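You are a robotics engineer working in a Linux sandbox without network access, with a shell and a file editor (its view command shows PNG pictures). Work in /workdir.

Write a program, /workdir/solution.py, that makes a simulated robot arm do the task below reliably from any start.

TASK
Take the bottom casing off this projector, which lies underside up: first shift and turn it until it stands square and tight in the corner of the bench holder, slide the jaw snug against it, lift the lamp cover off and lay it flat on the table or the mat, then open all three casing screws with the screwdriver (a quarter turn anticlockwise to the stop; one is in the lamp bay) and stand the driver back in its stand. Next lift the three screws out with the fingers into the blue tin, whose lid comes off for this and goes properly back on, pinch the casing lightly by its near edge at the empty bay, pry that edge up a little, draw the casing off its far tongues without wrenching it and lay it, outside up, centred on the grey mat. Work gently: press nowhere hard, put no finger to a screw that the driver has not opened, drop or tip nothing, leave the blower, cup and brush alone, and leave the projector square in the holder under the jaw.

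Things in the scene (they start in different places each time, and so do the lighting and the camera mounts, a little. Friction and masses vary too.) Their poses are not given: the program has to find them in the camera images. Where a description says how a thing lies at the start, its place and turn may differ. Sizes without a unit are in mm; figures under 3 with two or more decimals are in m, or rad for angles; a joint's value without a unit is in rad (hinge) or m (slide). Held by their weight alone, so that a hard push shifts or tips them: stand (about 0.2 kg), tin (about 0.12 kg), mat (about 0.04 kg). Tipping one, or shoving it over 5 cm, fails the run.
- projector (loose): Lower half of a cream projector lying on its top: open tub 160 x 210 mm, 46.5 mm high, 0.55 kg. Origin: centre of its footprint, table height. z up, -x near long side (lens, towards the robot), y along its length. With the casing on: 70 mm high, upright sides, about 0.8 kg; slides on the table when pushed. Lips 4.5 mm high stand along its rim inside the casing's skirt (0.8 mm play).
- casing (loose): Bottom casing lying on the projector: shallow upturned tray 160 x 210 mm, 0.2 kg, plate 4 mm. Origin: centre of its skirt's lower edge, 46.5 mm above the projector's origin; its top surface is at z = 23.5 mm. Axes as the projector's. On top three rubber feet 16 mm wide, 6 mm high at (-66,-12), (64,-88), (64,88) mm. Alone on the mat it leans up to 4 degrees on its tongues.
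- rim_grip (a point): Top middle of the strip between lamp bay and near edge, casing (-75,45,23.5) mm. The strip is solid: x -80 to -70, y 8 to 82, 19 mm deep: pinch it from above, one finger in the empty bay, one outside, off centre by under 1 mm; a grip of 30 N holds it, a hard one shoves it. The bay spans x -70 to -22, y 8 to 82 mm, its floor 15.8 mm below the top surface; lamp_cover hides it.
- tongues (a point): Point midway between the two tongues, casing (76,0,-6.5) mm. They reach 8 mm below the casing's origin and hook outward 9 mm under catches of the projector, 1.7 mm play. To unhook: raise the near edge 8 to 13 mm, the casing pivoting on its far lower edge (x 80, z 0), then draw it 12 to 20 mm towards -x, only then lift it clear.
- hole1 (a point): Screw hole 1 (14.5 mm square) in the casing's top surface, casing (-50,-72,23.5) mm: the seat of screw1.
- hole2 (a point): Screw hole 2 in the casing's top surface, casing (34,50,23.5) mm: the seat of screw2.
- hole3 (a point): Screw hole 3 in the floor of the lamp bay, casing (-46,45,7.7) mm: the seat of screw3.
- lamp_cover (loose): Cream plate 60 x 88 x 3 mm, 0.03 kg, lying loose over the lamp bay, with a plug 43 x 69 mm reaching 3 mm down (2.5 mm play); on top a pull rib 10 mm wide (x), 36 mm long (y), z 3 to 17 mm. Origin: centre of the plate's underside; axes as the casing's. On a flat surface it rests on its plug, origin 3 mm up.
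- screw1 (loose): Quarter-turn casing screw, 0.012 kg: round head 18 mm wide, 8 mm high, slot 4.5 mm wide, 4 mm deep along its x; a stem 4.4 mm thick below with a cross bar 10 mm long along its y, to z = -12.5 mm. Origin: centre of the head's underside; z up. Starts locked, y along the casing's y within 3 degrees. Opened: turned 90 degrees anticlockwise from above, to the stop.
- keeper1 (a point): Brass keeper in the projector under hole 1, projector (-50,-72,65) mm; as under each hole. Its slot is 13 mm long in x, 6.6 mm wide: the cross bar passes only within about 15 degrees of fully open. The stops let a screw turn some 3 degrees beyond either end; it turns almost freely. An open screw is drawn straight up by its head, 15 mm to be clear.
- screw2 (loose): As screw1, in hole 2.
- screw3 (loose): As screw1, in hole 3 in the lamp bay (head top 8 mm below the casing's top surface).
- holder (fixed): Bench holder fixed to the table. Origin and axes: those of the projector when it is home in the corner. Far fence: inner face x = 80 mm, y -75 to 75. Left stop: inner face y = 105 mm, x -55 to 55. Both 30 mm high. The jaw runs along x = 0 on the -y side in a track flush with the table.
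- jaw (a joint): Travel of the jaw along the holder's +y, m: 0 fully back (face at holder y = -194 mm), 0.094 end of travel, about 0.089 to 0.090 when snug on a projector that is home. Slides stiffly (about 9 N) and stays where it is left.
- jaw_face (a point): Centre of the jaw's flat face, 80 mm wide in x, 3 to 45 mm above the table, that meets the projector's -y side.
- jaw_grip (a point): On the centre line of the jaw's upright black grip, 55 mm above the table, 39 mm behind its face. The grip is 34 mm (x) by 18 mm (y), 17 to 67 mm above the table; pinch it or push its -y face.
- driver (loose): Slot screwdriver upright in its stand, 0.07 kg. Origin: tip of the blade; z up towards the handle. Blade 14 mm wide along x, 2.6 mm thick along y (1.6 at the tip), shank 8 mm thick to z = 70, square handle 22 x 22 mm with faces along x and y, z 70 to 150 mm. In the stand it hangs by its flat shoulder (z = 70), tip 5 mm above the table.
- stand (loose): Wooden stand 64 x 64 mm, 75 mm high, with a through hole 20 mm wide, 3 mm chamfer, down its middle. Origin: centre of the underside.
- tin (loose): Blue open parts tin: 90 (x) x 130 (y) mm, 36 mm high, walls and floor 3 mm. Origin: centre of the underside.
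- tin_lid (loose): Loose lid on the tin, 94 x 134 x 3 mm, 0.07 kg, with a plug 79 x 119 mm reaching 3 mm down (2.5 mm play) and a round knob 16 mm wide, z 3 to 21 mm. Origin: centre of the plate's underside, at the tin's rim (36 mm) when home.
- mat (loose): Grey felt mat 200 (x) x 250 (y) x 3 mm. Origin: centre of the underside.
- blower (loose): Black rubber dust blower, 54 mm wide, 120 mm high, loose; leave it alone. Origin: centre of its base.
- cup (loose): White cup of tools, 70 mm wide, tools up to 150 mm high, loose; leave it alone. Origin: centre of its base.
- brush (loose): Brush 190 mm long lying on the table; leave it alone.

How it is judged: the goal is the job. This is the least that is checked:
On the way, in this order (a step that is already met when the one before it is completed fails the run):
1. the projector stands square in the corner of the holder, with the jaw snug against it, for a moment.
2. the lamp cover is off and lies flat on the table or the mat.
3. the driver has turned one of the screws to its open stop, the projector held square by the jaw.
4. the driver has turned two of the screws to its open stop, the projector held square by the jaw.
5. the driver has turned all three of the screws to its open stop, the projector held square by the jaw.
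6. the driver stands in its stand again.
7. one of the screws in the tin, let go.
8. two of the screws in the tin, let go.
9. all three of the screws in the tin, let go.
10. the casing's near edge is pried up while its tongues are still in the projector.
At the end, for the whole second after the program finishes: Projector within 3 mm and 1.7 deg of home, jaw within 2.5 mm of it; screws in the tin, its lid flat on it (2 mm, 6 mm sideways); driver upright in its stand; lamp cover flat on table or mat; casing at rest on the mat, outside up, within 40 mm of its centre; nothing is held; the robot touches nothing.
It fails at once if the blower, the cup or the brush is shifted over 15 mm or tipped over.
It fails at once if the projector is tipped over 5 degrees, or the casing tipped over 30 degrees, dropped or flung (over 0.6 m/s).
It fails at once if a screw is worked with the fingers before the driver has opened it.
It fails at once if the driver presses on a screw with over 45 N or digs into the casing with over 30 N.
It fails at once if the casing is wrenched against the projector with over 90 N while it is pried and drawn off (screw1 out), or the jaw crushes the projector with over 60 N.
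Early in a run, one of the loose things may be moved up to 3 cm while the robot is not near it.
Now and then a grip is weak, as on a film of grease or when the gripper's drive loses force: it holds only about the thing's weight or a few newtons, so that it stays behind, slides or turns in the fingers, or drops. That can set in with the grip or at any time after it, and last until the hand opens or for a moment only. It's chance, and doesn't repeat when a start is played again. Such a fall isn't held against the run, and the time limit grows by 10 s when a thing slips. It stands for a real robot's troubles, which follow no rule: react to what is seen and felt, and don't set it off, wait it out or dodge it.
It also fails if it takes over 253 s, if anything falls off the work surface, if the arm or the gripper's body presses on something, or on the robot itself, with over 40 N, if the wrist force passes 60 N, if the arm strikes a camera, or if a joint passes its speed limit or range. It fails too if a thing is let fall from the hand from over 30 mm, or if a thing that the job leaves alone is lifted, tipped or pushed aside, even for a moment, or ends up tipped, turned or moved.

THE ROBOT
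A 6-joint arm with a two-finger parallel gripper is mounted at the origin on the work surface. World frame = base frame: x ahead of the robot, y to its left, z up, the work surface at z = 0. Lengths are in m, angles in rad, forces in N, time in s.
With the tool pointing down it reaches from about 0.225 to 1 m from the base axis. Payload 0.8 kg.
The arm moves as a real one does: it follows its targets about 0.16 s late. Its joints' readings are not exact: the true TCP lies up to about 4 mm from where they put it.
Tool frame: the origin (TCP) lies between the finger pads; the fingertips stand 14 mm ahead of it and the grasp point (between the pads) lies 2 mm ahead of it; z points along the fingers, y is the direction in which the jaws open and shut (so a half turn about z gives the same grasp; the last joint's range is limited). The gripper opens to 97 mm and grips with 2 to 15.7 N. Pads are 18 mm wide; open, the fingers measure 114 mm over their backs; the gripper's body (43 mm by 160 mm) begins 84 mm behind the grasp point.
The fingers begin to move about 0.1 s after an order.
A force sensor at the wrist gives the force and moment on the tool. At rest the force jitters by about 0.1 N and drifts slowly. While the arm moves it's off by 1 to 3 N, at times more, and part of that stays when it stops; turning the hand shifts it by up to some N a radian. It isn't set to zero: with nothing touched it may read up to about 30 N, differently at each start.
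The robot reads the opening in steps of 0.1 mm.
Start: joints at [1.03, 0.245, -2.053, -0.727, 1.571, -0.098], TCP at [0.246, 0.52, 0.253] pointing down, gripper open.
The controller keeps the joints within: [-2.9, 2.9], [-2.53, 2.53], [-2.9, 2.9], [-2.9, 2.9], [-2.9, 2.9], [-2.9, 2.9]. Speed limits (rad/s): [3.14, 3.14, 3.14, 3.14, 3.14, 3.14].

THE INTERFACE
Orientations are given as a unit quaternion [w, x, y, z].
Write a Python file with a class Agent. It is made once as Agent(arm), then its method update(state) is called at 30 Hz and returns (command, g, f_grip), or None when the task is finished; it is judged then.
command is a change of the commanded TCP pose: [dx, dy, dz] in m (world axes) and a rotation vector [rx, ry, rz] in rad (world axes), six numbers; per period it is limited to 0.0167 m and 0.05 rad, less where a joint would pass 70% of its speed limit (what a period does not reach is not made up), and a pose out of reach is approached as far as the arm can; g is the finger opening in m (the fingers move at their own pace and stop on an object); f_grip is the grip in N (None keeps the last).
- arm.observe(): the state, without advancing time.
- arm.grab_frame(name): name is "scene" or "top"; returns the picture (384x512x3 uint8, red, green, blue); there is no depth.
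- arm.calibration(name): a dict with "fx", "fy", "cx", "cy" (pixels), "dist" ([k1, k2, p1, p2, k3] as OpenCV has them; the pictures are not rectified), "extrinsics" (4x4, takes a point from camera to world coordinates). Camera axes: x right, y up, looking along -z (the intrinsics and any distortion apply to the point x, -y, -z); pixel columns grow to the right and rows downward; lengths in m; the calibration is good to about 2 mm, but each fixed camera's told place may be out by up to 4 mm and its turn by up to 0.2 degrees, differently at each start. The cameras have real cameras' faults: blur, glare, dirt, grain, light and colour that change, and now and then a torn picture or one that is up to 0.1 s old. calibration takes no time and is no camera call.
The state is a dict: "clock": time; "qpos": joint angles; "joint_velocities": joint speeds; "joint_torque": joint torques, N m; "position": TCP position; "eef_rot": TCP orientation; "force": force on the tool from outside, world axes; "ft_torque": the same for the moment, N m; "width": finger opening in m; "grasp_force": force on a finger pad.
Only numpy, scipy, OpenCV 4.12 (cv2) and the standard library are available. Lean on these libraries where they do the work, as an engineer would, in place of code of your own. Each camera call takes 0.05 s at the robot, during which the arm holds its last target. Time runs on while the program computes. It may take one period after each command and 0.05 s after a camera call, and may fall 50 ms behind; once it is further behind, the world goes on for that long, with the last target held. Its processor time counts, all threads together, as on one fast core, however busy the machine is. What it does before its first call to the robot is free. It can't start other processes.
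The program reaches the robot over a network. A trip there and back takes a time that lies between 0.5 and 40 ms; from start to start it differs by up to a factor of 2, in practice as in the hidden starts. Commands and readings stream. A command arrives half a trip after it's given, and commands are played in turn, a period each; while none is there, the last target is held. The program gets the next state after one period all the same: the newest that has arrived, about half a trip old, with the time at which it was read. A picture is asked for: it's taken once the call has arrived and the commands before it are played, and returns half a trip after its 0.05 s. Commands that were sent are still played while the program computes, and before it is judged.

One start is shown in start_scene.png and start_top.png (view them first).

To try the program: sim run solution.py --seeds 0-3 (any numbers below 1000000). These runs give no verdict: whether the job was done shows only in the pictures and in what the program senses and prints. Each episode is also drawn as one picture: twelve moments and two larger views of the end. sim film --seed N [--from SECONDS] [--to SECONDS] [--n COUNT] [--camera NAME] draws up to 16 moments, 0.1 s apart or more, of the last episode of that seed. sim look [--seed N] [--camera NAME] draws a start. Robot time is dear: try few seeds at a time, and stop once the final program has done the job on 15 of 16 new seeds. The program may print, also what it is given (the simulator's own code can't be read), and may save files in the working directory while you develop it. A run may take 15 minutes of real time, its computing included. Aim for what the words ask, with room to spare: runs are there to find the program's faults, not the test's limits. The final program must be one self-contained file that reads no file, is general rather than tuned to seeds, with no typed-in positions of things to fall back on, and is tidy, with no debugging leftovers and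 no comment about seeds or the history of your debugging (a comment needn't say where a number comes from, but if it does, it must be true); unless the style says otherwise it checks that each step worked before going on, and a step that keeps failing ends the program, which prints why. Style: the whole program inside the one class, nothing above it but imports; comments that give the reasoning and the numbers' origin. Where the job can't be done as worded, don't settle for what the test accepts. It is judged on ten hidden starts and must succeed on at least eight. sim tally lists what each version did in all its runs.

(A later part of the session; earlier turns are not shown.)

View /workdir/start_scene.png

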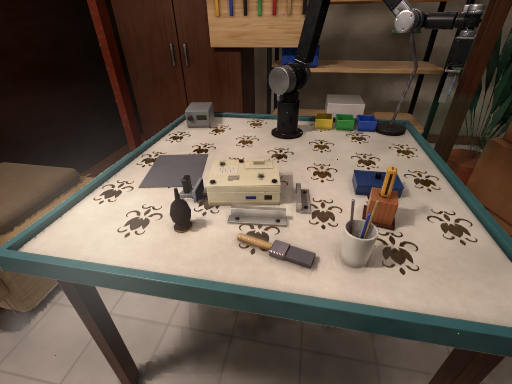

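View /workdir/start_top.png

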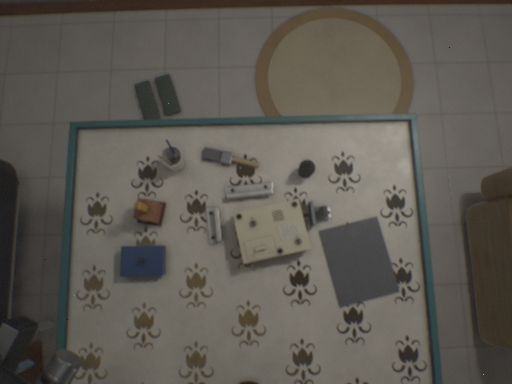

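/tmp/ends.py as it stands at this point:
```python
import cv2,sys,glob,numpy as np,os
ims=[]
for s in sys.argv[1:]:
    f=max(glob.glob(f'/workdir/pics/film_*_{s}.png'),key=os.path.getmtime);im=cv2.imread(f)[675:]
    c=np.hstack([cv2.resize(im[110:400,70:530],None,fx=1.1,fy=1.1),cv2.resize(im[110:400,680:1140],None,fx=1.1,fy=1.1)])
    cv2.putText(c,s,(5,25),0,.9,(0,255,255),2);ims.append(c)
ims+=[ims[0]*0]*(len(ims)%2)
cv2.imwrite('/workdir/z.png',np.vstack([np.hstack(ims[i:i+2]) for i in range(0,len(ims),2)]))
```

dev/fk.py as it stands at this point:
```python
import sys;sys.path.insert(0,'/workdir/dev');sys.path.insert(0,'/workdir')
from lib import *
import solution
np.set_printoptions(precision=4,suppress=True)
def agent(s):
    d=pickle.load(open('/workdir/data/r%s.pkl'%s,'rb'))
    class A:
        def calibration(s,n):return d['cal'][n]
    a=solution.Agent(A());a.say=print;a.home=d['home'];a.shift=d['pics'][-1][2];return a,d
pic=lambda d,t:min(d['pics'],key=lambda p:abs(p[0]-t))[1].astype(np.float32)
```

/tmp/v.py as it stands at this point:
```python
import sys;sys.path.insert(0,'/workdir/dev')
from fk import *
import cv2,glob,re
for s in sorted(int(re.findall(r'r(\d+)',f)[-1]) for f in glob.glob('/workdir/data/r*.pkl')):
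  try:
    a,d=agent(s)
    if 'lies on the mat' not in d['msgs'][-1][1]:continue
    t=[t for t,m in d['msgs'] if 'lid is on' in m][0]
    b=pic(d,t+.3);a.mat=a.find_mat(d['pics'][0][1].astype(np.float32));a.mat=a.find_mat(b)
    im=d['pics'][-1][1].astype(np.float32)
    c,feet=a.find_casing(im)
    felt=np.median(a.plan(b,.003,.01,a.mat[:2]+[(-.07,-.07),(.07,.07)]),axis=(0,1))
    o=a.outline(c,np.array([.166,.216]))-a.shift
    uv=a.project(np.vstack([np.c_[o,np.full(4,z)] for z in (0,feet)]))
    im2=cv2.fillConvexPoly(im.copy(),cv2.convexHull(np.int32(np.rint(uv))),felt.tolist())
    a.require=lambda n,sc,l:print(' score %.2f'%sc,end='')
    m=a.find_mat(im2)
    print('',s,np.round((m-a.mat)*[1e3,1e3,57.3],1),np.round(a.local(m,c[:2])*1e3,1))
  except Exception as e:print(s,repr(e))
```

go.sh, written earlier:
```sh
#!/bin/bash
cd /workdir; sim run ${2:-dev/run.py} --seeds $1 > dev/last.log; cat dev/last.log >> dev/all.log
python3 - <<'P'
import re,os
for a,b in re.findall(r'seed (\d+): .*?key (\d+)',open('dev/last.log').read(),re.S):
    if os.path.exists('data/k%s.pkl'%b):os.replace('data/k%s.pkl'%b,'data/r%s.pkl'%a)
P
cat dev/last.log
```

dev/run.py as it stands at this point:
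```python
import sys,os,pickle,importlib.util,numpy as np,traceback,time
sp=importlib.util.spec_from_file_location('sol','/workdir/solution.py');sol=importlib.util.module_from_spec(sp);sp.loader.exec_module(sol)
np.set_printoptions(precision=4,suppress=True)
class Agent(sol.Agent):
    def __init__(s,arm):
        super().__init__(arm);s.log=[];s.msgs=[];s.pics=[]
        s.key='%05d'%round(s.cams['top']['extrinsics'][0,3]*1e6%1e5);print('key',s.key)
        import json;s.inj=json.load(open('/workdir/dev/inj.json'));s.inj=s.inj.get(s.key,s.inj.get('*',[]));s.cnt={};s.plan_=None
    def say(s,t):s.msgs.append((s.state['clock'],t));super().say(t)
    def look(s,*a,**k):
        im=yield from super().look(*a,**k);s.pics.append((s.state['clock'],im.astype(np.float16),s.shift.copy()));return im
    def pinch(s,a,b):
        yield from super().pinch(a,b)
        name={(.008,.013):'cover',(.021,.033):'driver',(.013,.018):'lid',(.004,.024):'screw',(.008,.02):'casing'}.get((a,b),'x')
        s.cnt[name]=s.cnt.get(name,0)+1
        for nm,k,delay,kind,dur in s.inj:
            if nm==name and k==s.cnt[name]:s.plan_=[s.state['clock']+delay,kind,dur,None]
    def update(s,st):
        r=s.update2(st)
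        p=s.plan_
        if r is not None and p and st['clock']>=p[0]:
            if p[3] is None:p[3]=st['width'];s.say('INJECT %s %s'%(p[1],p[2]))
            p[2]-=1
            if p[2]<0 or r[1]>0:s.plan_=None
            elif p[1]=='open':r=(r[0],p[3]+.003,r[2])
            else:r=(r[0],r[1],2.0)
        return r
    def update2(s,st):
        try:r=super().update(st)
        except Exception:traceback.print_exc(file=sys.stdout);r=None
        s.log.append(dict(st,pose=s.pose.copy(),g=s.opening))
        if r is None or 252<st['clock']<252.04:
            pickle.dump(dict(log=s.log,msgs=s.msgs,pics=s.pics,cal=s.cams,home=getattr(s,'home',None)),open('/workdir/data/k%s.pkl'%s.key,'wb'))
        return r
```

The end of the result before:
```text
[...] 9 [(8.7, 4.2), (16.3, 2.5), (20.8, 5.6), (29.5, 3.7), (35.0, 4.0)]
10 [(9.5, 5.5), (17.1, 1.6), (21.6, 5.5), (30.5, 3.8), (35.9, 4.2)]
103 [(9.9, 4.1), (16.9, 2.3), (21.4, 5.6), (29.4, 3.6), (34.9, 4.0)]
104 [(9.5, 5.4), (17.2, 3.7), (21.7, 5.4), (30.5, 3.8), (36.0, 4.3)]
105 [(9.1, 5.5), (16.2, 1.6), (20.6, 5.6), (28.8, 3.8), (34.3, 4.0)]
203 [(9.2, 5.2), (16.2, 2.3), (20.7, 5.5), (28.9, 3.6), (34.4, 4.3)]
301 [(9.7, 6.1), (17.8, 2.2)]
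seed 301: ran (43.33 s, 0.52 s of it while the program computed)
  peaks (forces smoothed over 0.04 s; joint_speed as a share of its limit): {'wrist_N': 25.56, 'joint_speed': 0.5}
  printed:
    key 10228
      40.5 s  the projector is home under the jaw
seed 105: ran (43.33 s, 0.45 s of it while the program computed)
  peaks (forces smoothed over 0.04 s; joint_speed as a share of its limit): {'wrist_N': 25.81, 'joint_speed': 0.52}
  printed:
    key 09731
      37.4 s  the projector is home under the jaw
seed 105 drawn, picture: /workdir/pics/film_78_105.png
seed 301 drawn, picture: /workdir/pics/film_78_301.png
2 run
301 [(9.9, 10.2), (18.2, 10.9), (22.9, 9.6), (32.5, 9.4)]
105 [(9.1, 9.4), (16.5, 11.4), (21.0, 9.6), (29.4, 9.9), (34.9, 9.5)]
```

```bash
cd /workdir && md5sum solution.py; sim run solution.py --seeds 400-403 | tee -a dev/final4.log | grep -v drawn; sim run solution.py --seeds 404-407 | tee -a dev/final4.log | grep -v drawn; python3 /tmp/ends.py 400 401 402 403 404 405 406 407
```

View /workdir/z.png

```text
5ae4818c9ffaae256b13c0b7e1ca0cc3  solution.py
seed 400: ran (160.86 s, 0.82 s of it while the program computed)
  peaks (forces smoothed over 0.04 s; joint_speed as a share of its limit): {'wrist_N': 23.34, 'joint_speed': 0.56}
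  printed:
      39.4 s  the projector is home under the jaw
      47.1 s  the lamp cover lies on the table
      90.1 s  the screws are open and the driver is in its stand
     132.6 s  the screws are in the tin and its lid is on
     159.5 s  the casing lies on the mat
seed 401: ran (162.26 s, 0.89 s of it while the program computed)
  peaks (forces smoothed over 0.04 s; joint_speed as a share of its limit): {'wrist_N': 27.67, 'joint_speed': 0.57}
  printed:
      39.2 s  the projector is home under the jaw
      46.9 s  the lamp cover lies on the table
      88.4 s  the screws are open and the driver is in its stand
     134.1 s  the screws are in the tin and its lid is on
     160.9 s  the casing lies on the mat
seed 402: ran (194.35 s, 0.88 s of it while the program computed)
  peaks (forces smoothed over 0.04 s; joint_speed as a share of its limit): {'wrist_N': 25.1, 'joint_speed': 0.59}
  printed:
      39.7 s  the projector is home under the jaw
      47.4 s  the lamp cover lies on the table
      60.5 s  driver: it has moved in the fingers or left them
     116.3 s  the screws are open and the driver is in its stand
     164.8 s  the screws are in the tin and its lid is on
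     193.0 s  the casing lies on the mat
seed 403: ran (160.87 s, 0.79 s of it while the program computed)
  peaks (forces smoothed over 0.04 s; joint_speed as a share of its limit): {'wrist_N': 23.7, 'joint_speed': 0.57}
  printed:
      40.5 s  the projector is home under the jaw
      48.3 s  the lamp cover lies on the table
      89.2 s  the screws are open and the driver is in its stand
     132.2 s  the screws are in the tin and its lid is on
     159.6 s  the casing lies on the mat
4 run
seed 404: ran (159.94 s, 0.79 s of it while the program computed)
  peaks (forces smoothed over 0.04 s; joint_speed as a share of its limit): {'wrist_N': 25.78, 'joint_speed': 0.58}
  printed:
      38.9 s  the projector is home under the jaw
      46.6 s  the lamp cover lies on the table
      89.3 s  the screws are open and the driver is in its stand
     131.5 s  the screws are in the tin and its lid is on
     158.6 s  the casing lies on the mat
seed 405: ran (190.02 s, 1.06 s of it while the program computed)
  peaks (forces smoothed over 0.04 s; joint_speed as a share of its limit): {'wrist_N': 22.42, 'joint_speed': 0.57}
  printed:
      40.8 s  the projector is home under the jaw
      48.6 s  the lamp cover lies on the table
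      89.9 s  the screws are open and the driver is in its stand
     115.1 s  screw 2: it has moved in the fingers or left them
     122.4 s  screw 2: the fingers closed to 0.5 mm
     129.8 s  screw 2: the fingers closed to 0.5 mm
     160.9 s  the screws are in the tin and its lid is on
     188.7 s  the casing lies on the mat
seed 406: ran (163.04 s, 0.78 s of it while the program computed)
  peaks (forces smoothed over 0.04 s; joint_speed as a share of its limit): {'wrist_N': 26.29, 'joint_speed': 0.57}
  printed:
      39.3 s  the projector is home under the jaw
      47.1 s  the lamp cover lies on the table
      88.7 s  the screws are open and the driver is in its stand
     133.4 s  the screws are in the tin and its lid is on
     161.7 s  the casing lies on the mat
seed 407: ran (184.17 s, 0.78 s of it while the program computed)
  peaks (forces smoothed over 0.04 s; joint_speed as a share of its limit): {'wrist_N': 25.67, 'joint_speed': 0.59}
  printed:
      38.9 s  the projector is home under the jaw
      46.5 s  the lamp cover lies on the table
      90.7 s  the screws are open and the driver is in its stand
     137.4 s  lid: it has not dropped into the tin
     155.9 s  the screws are in the tin and its lid is on
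     182.8 s  the casing lies on the mat
4 run
```

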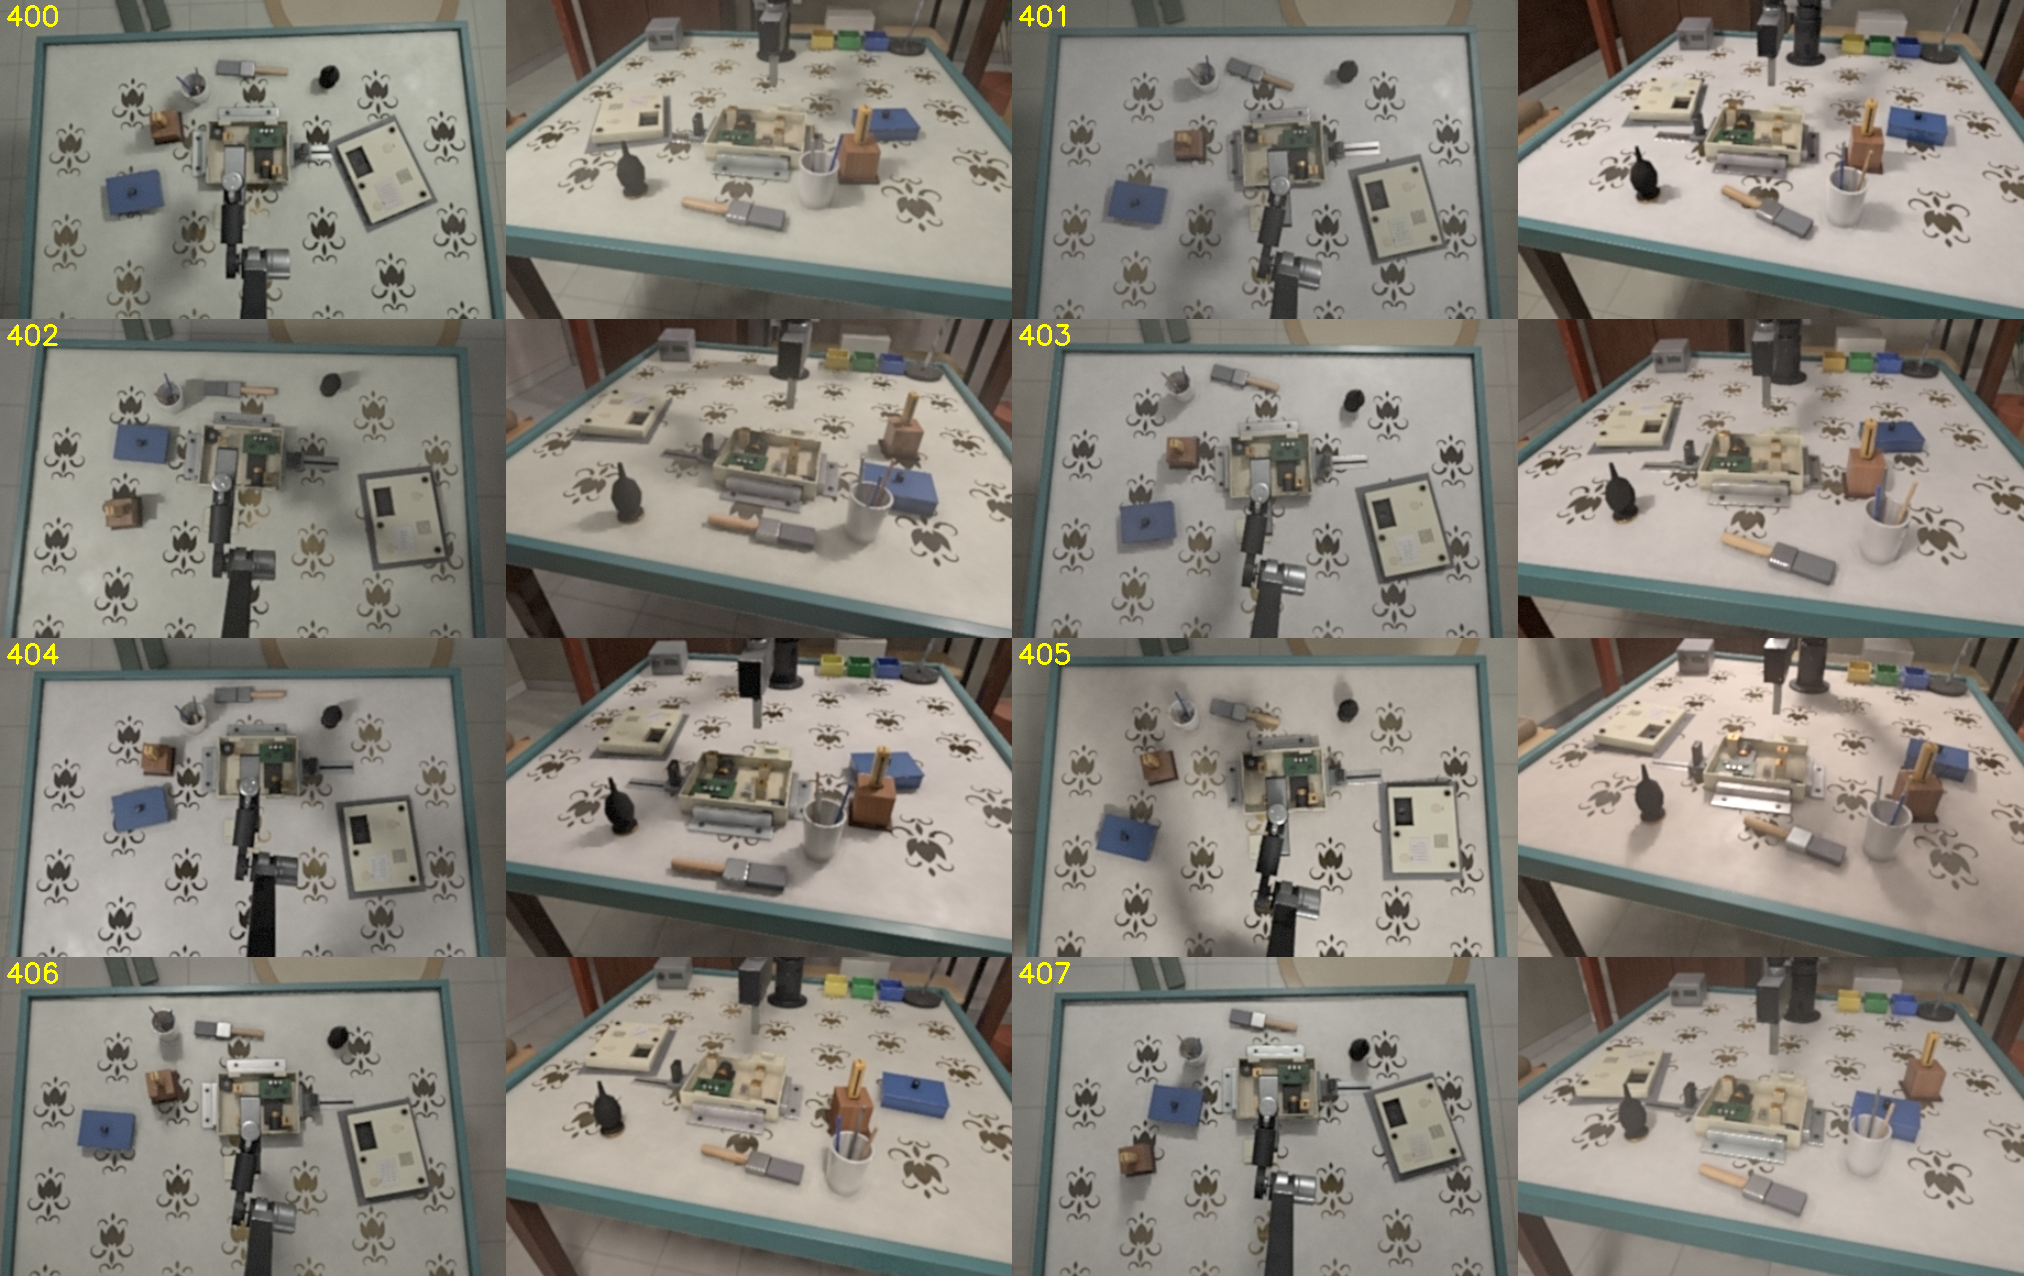

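```bash
cd /workdir && for t in 117.5 125 132.5 152; do sim film --seed 405 --from $t --to $t --n 1 --camera top; done; sim film --seed 405 --from 113 --to 143 --n 16 --camera scene; python3 -c "
import cv2,glob,os
for f in sorted(glob.glob('pics/part_*_405.png'),key=os.path.getmtime):print(f,cv2.imread(f).shape)"
```

```text
picture: /workdir/pics/part_12_405.png
picture: /workdir/pics/part_13_405.png
picture: /workdir/pics/part_14_405.png
picture: /workdir/pics/part_15_405.png
picture: /workdir/pics/part_16_405.png
pics/part_12_405.png (450, 1200, 3)
pics/part_13_405.png (450, 1200, 3)
pics/part_14_405.png (450, 1200, 3)
pics/part_15_405.png (450, 1200, 3)
pics/part_16_405.png (900, 1200, 3)
```

```bash
cd /workdir && python3 -c "
import cv2,numpy as np
ims=[cv2.resize(cv2.imread(f'pics/part_{k}_405.png')[140:380,130:430],None,fx=3,fy=3,interpolation=cv2.INTER_CUBIC) for k in (12,13,14,15)]
cv2.imwrite('z.png',np.vstack([np.hstack(ims[:2]),np.hstack(ims[2:])]))"
```

View /workdir/z.png

View /workdir/pics/part_16_405.png

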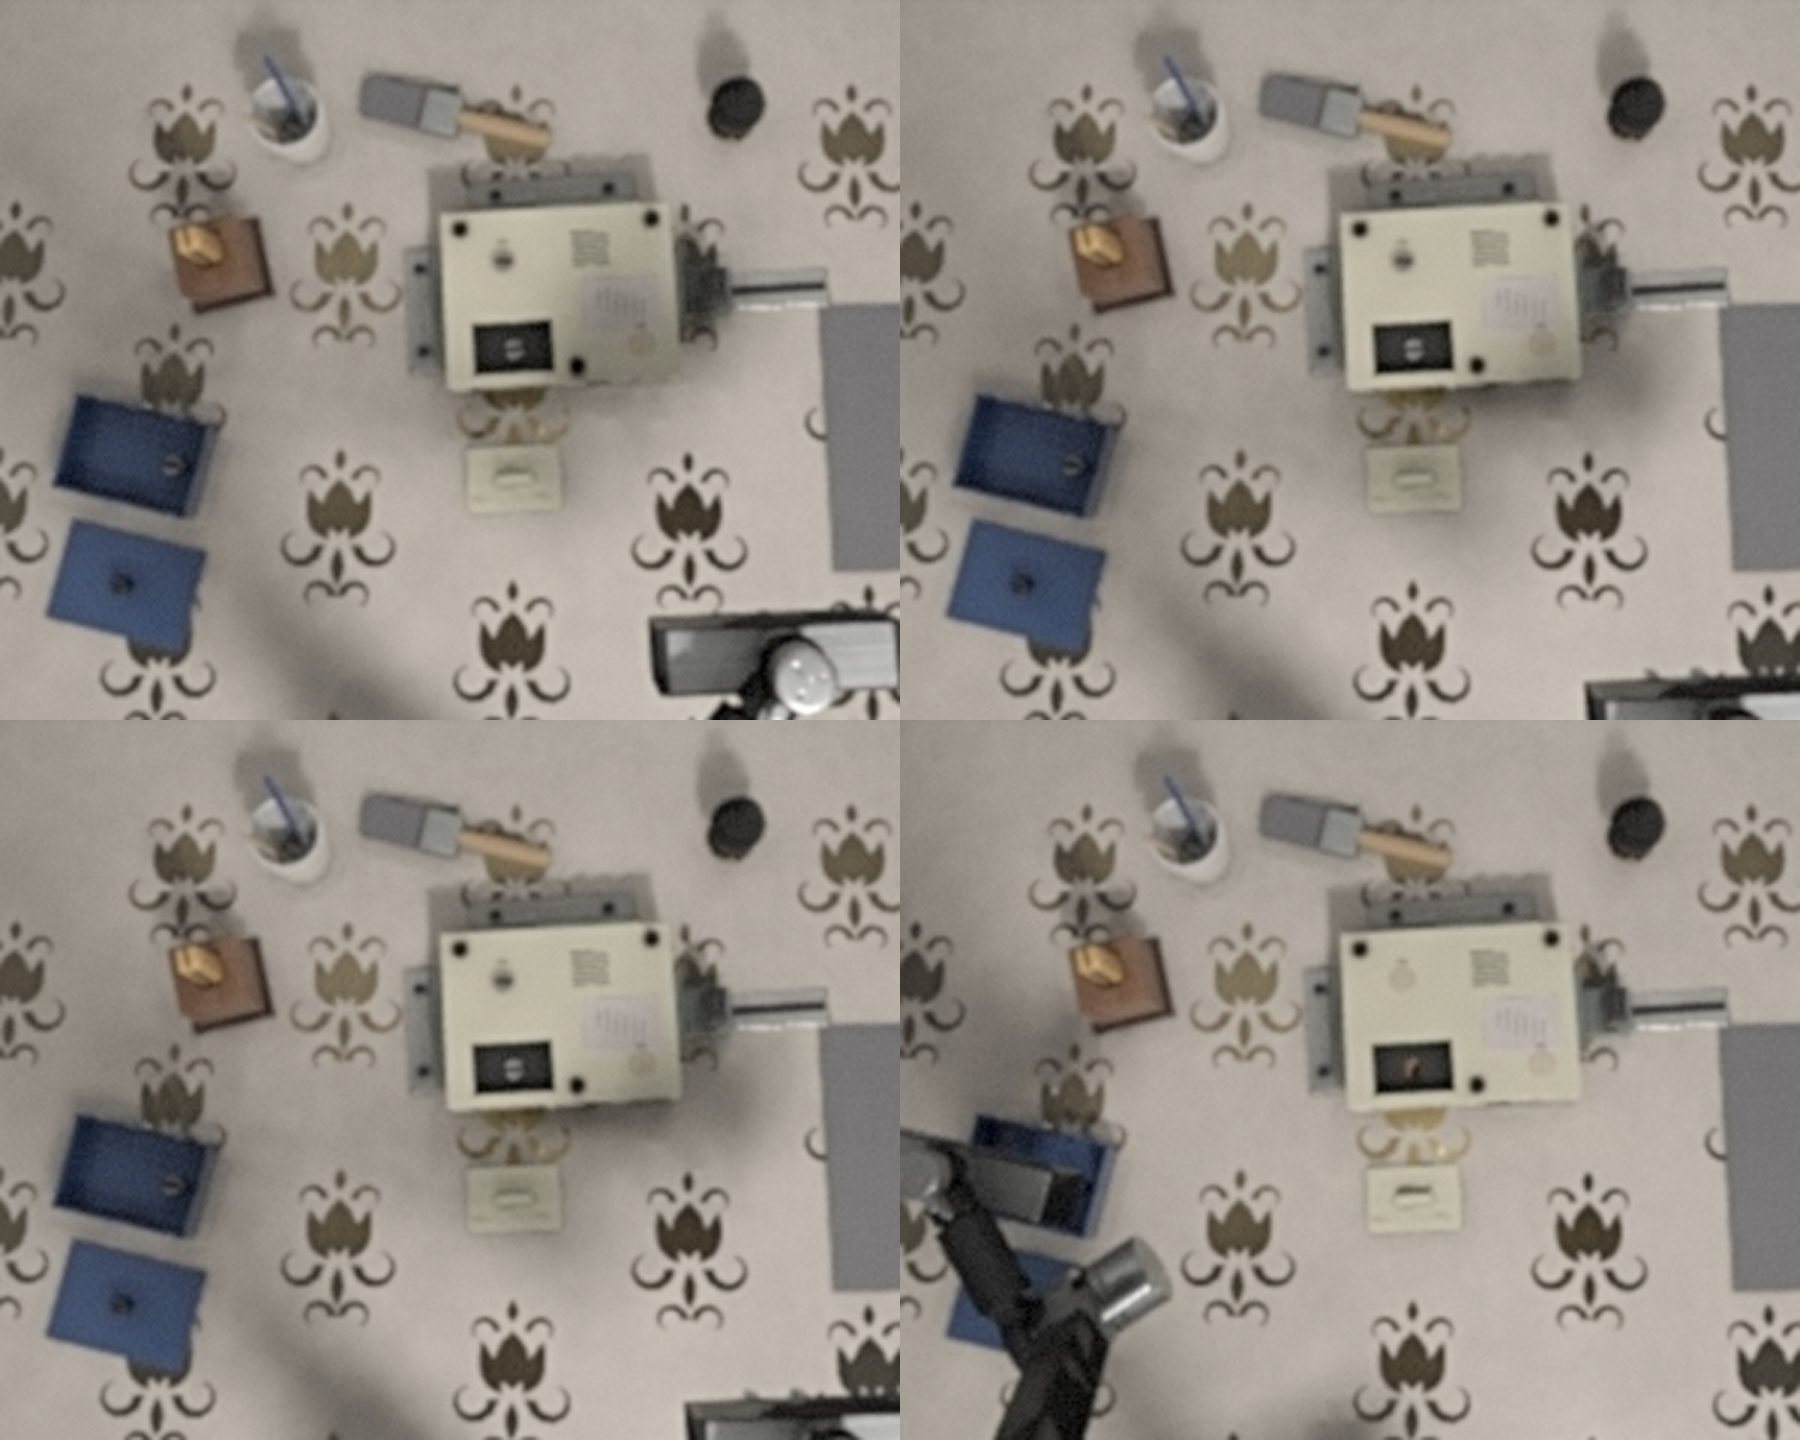

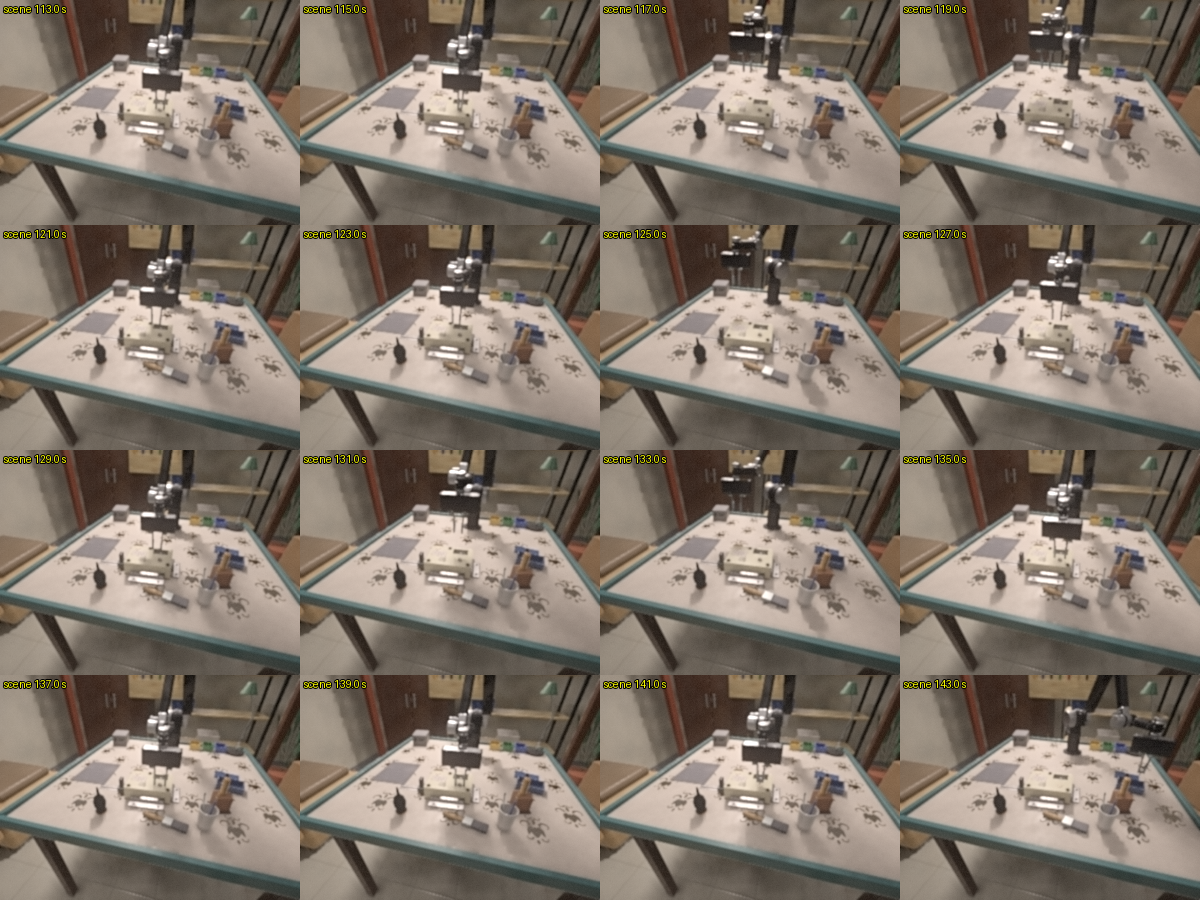

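```bash
cd /workdir && md5sum solution.py && python3 - <<'P'
s=open('dev/run.py').read()
s=s.replace("        if r is None or 252<st","        if st['clock']>128:r=None\n        if r is None or 252<st")
s=s.replace("    def update(s,st):","""    def find_stray_screw(s,*a):
        r=super().find_stray_screw(*a);s.say('stray %s'%(None if r is None else s.local(s.home,r)*1e3));return r
    def update(s,st):""")
open('dev/short.py','w').write(s)
P
echo '{"*":[["screw",2,0.4,"open",8]]}' > dev/inj.json; dev/go.sh 405 dev/short.py; echo '{}' > dev/inj.json; sed -n '/def find_stray_screw/,/def yellowness/p' solution.py
```

```text
5ae4818c9ffaae256b13c0b7e1ca0cc3  solution.py
seed 405: ran (129.39 s, 0.67 s of it while the program computed)
  peaks (forces smoothed over 0.04 s; joint_speed as a share of its limit): {'wrist_N': 23.27, 'joint_speed': 0.57}
  printed:
    key 37207
      40.5 s  the projector is home under the jaw
      48.3 s  the lamp cover lies on the table
      89.9 s  the screws are open and the driver is in its stand
     114.4 s  INJECT open 8
     115.0 s  screw 2: it has moved in the fingers or left them
     117.8 s  stray None
seed 405 drawn, picture: /workdir/pics/film_87_405.png
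1 run
    def find_stray_screw(self, image, before, lost):
        """Where a screw-sized change has appeared since `before`, away from the holes and the tin."""
        change = np.log(image + 0.1) - np.log(before + 0.1)
        blob = abs(cv2.GaussianBlur(change, (0, 0), 1.5) - cv2.GaussianBlur(change, (0, 0), 4)).mean(-1)
        blob, points = self.plan(blob, self.relief() + 0.006, self.CELL), self.grid(self.CELL)
        blob[np.linalg.norm(points - lost[:2], axis=2) > 0.2] = 0
        blob[(abs(self.local(self.tin, points)) < (0.048, 0.068)).all(2)] = 0
        for hole in self.place(self.home, self.SCREWS[:, :2]):
            blob[np.linalg.norm(points - hole, axis=2) < 0.012] = 0
        # In practice pictures a screw scored 0.18 or more, other changes 0.055 at most.
        return points[np.unravel_index(blob.argmax(), blob.shape)] if blob.max() > 0.08 else None

    def yellowness(self, image, point, low, high):
```

```bash
cd /workdir && cat > /tmp/v.py <<'P'
import sys;sys.path.insert(0,'/workdir/dev')
from fk import *
import cv2,glob,re
def sc(a,image,before,mode,extra=()):
    if mode:
        before=before*cv2.GaussianBlur(image,(0,0),5)/cv2.GaussianBlur(before,(0,0),5)
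    change = np.log(image.clip(0) + 0.1) - np.log(before.clip(0) + 0.1)
    blob = abs(cv2.GaussianBlur(change, (0, 0), 1.5) - cv2.GaussianBlur(change, (0, 0), 4)).mean(-1)
    blob, points = a.plan(blob, a.relief() + 0.006, a.CELL), a.grid(a.CELL)
    blob[np.linalg.norm(points - a.place(a.home,(.034,.05)), axis=2) > 0.2] = 0
    blob[(abs(a.local(a.tin, points)) < (0.048, 0.068)).all(2)] = 0
    for hole in a.place(a.home, a.SCREWS[:, :2]):blob[np.linalg.norm(points - hole, axis=2) < 0.012] = 0
    return round(float(blob.max()),3),np.round(a.local(a.home,points[np.unravel_index(blob.argmax(), blob.shape)])*1e3)
for s in sorted(int(re.findall(r'r(\d+)',f)[-1]) for f in glob.glob('/workdir/data/r*.pkl')):
    d=pickle.load(open('data/r%d.pkl'%s,'rb'))
    ts=[t for t,m in d['msgs'] if m.startswith('stray')]
    if not ts:continue
    a,d=agent(s);t0=[t for t,m in d['msgs'] if 'in its stand' in m][0]
    b=[p for p in d['pics'] if p[0]>t0+3][0][1].astype(np.float32)
    i0=d['pics'][0][1].astype(np.float32);a.stand=a.find_stand(i0);a.tin=a.find_shut_tin(i0);a.mat=a.find_mat(i0)
    for t in ts:print(s,round(t),sc(a,pic(d,t),b,0),sc(a,pic(d,t),b,1))
P
python3 /tmp/v.py
```

```text
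4 120 (0.048, array([-50., -84.])) (0.033, array([-50., -84.]))
8 106 (0.055, array([-61., -68.])) (0.038, array([-52., -90.]))
8 114 (0.054, array([-61., -68.])) (0.039, array([-57., -54.]))
14 119 (0.243, array([-15.,  13.])) (0.221, array([-15.,  13.]))
14 143 (0.296, array([ 21., 205.])) (0.261, array([ 19., 205.]))
405 118 (0.062, array([-44.,  23.])) (0.061, array([-44.,  23.]))
```

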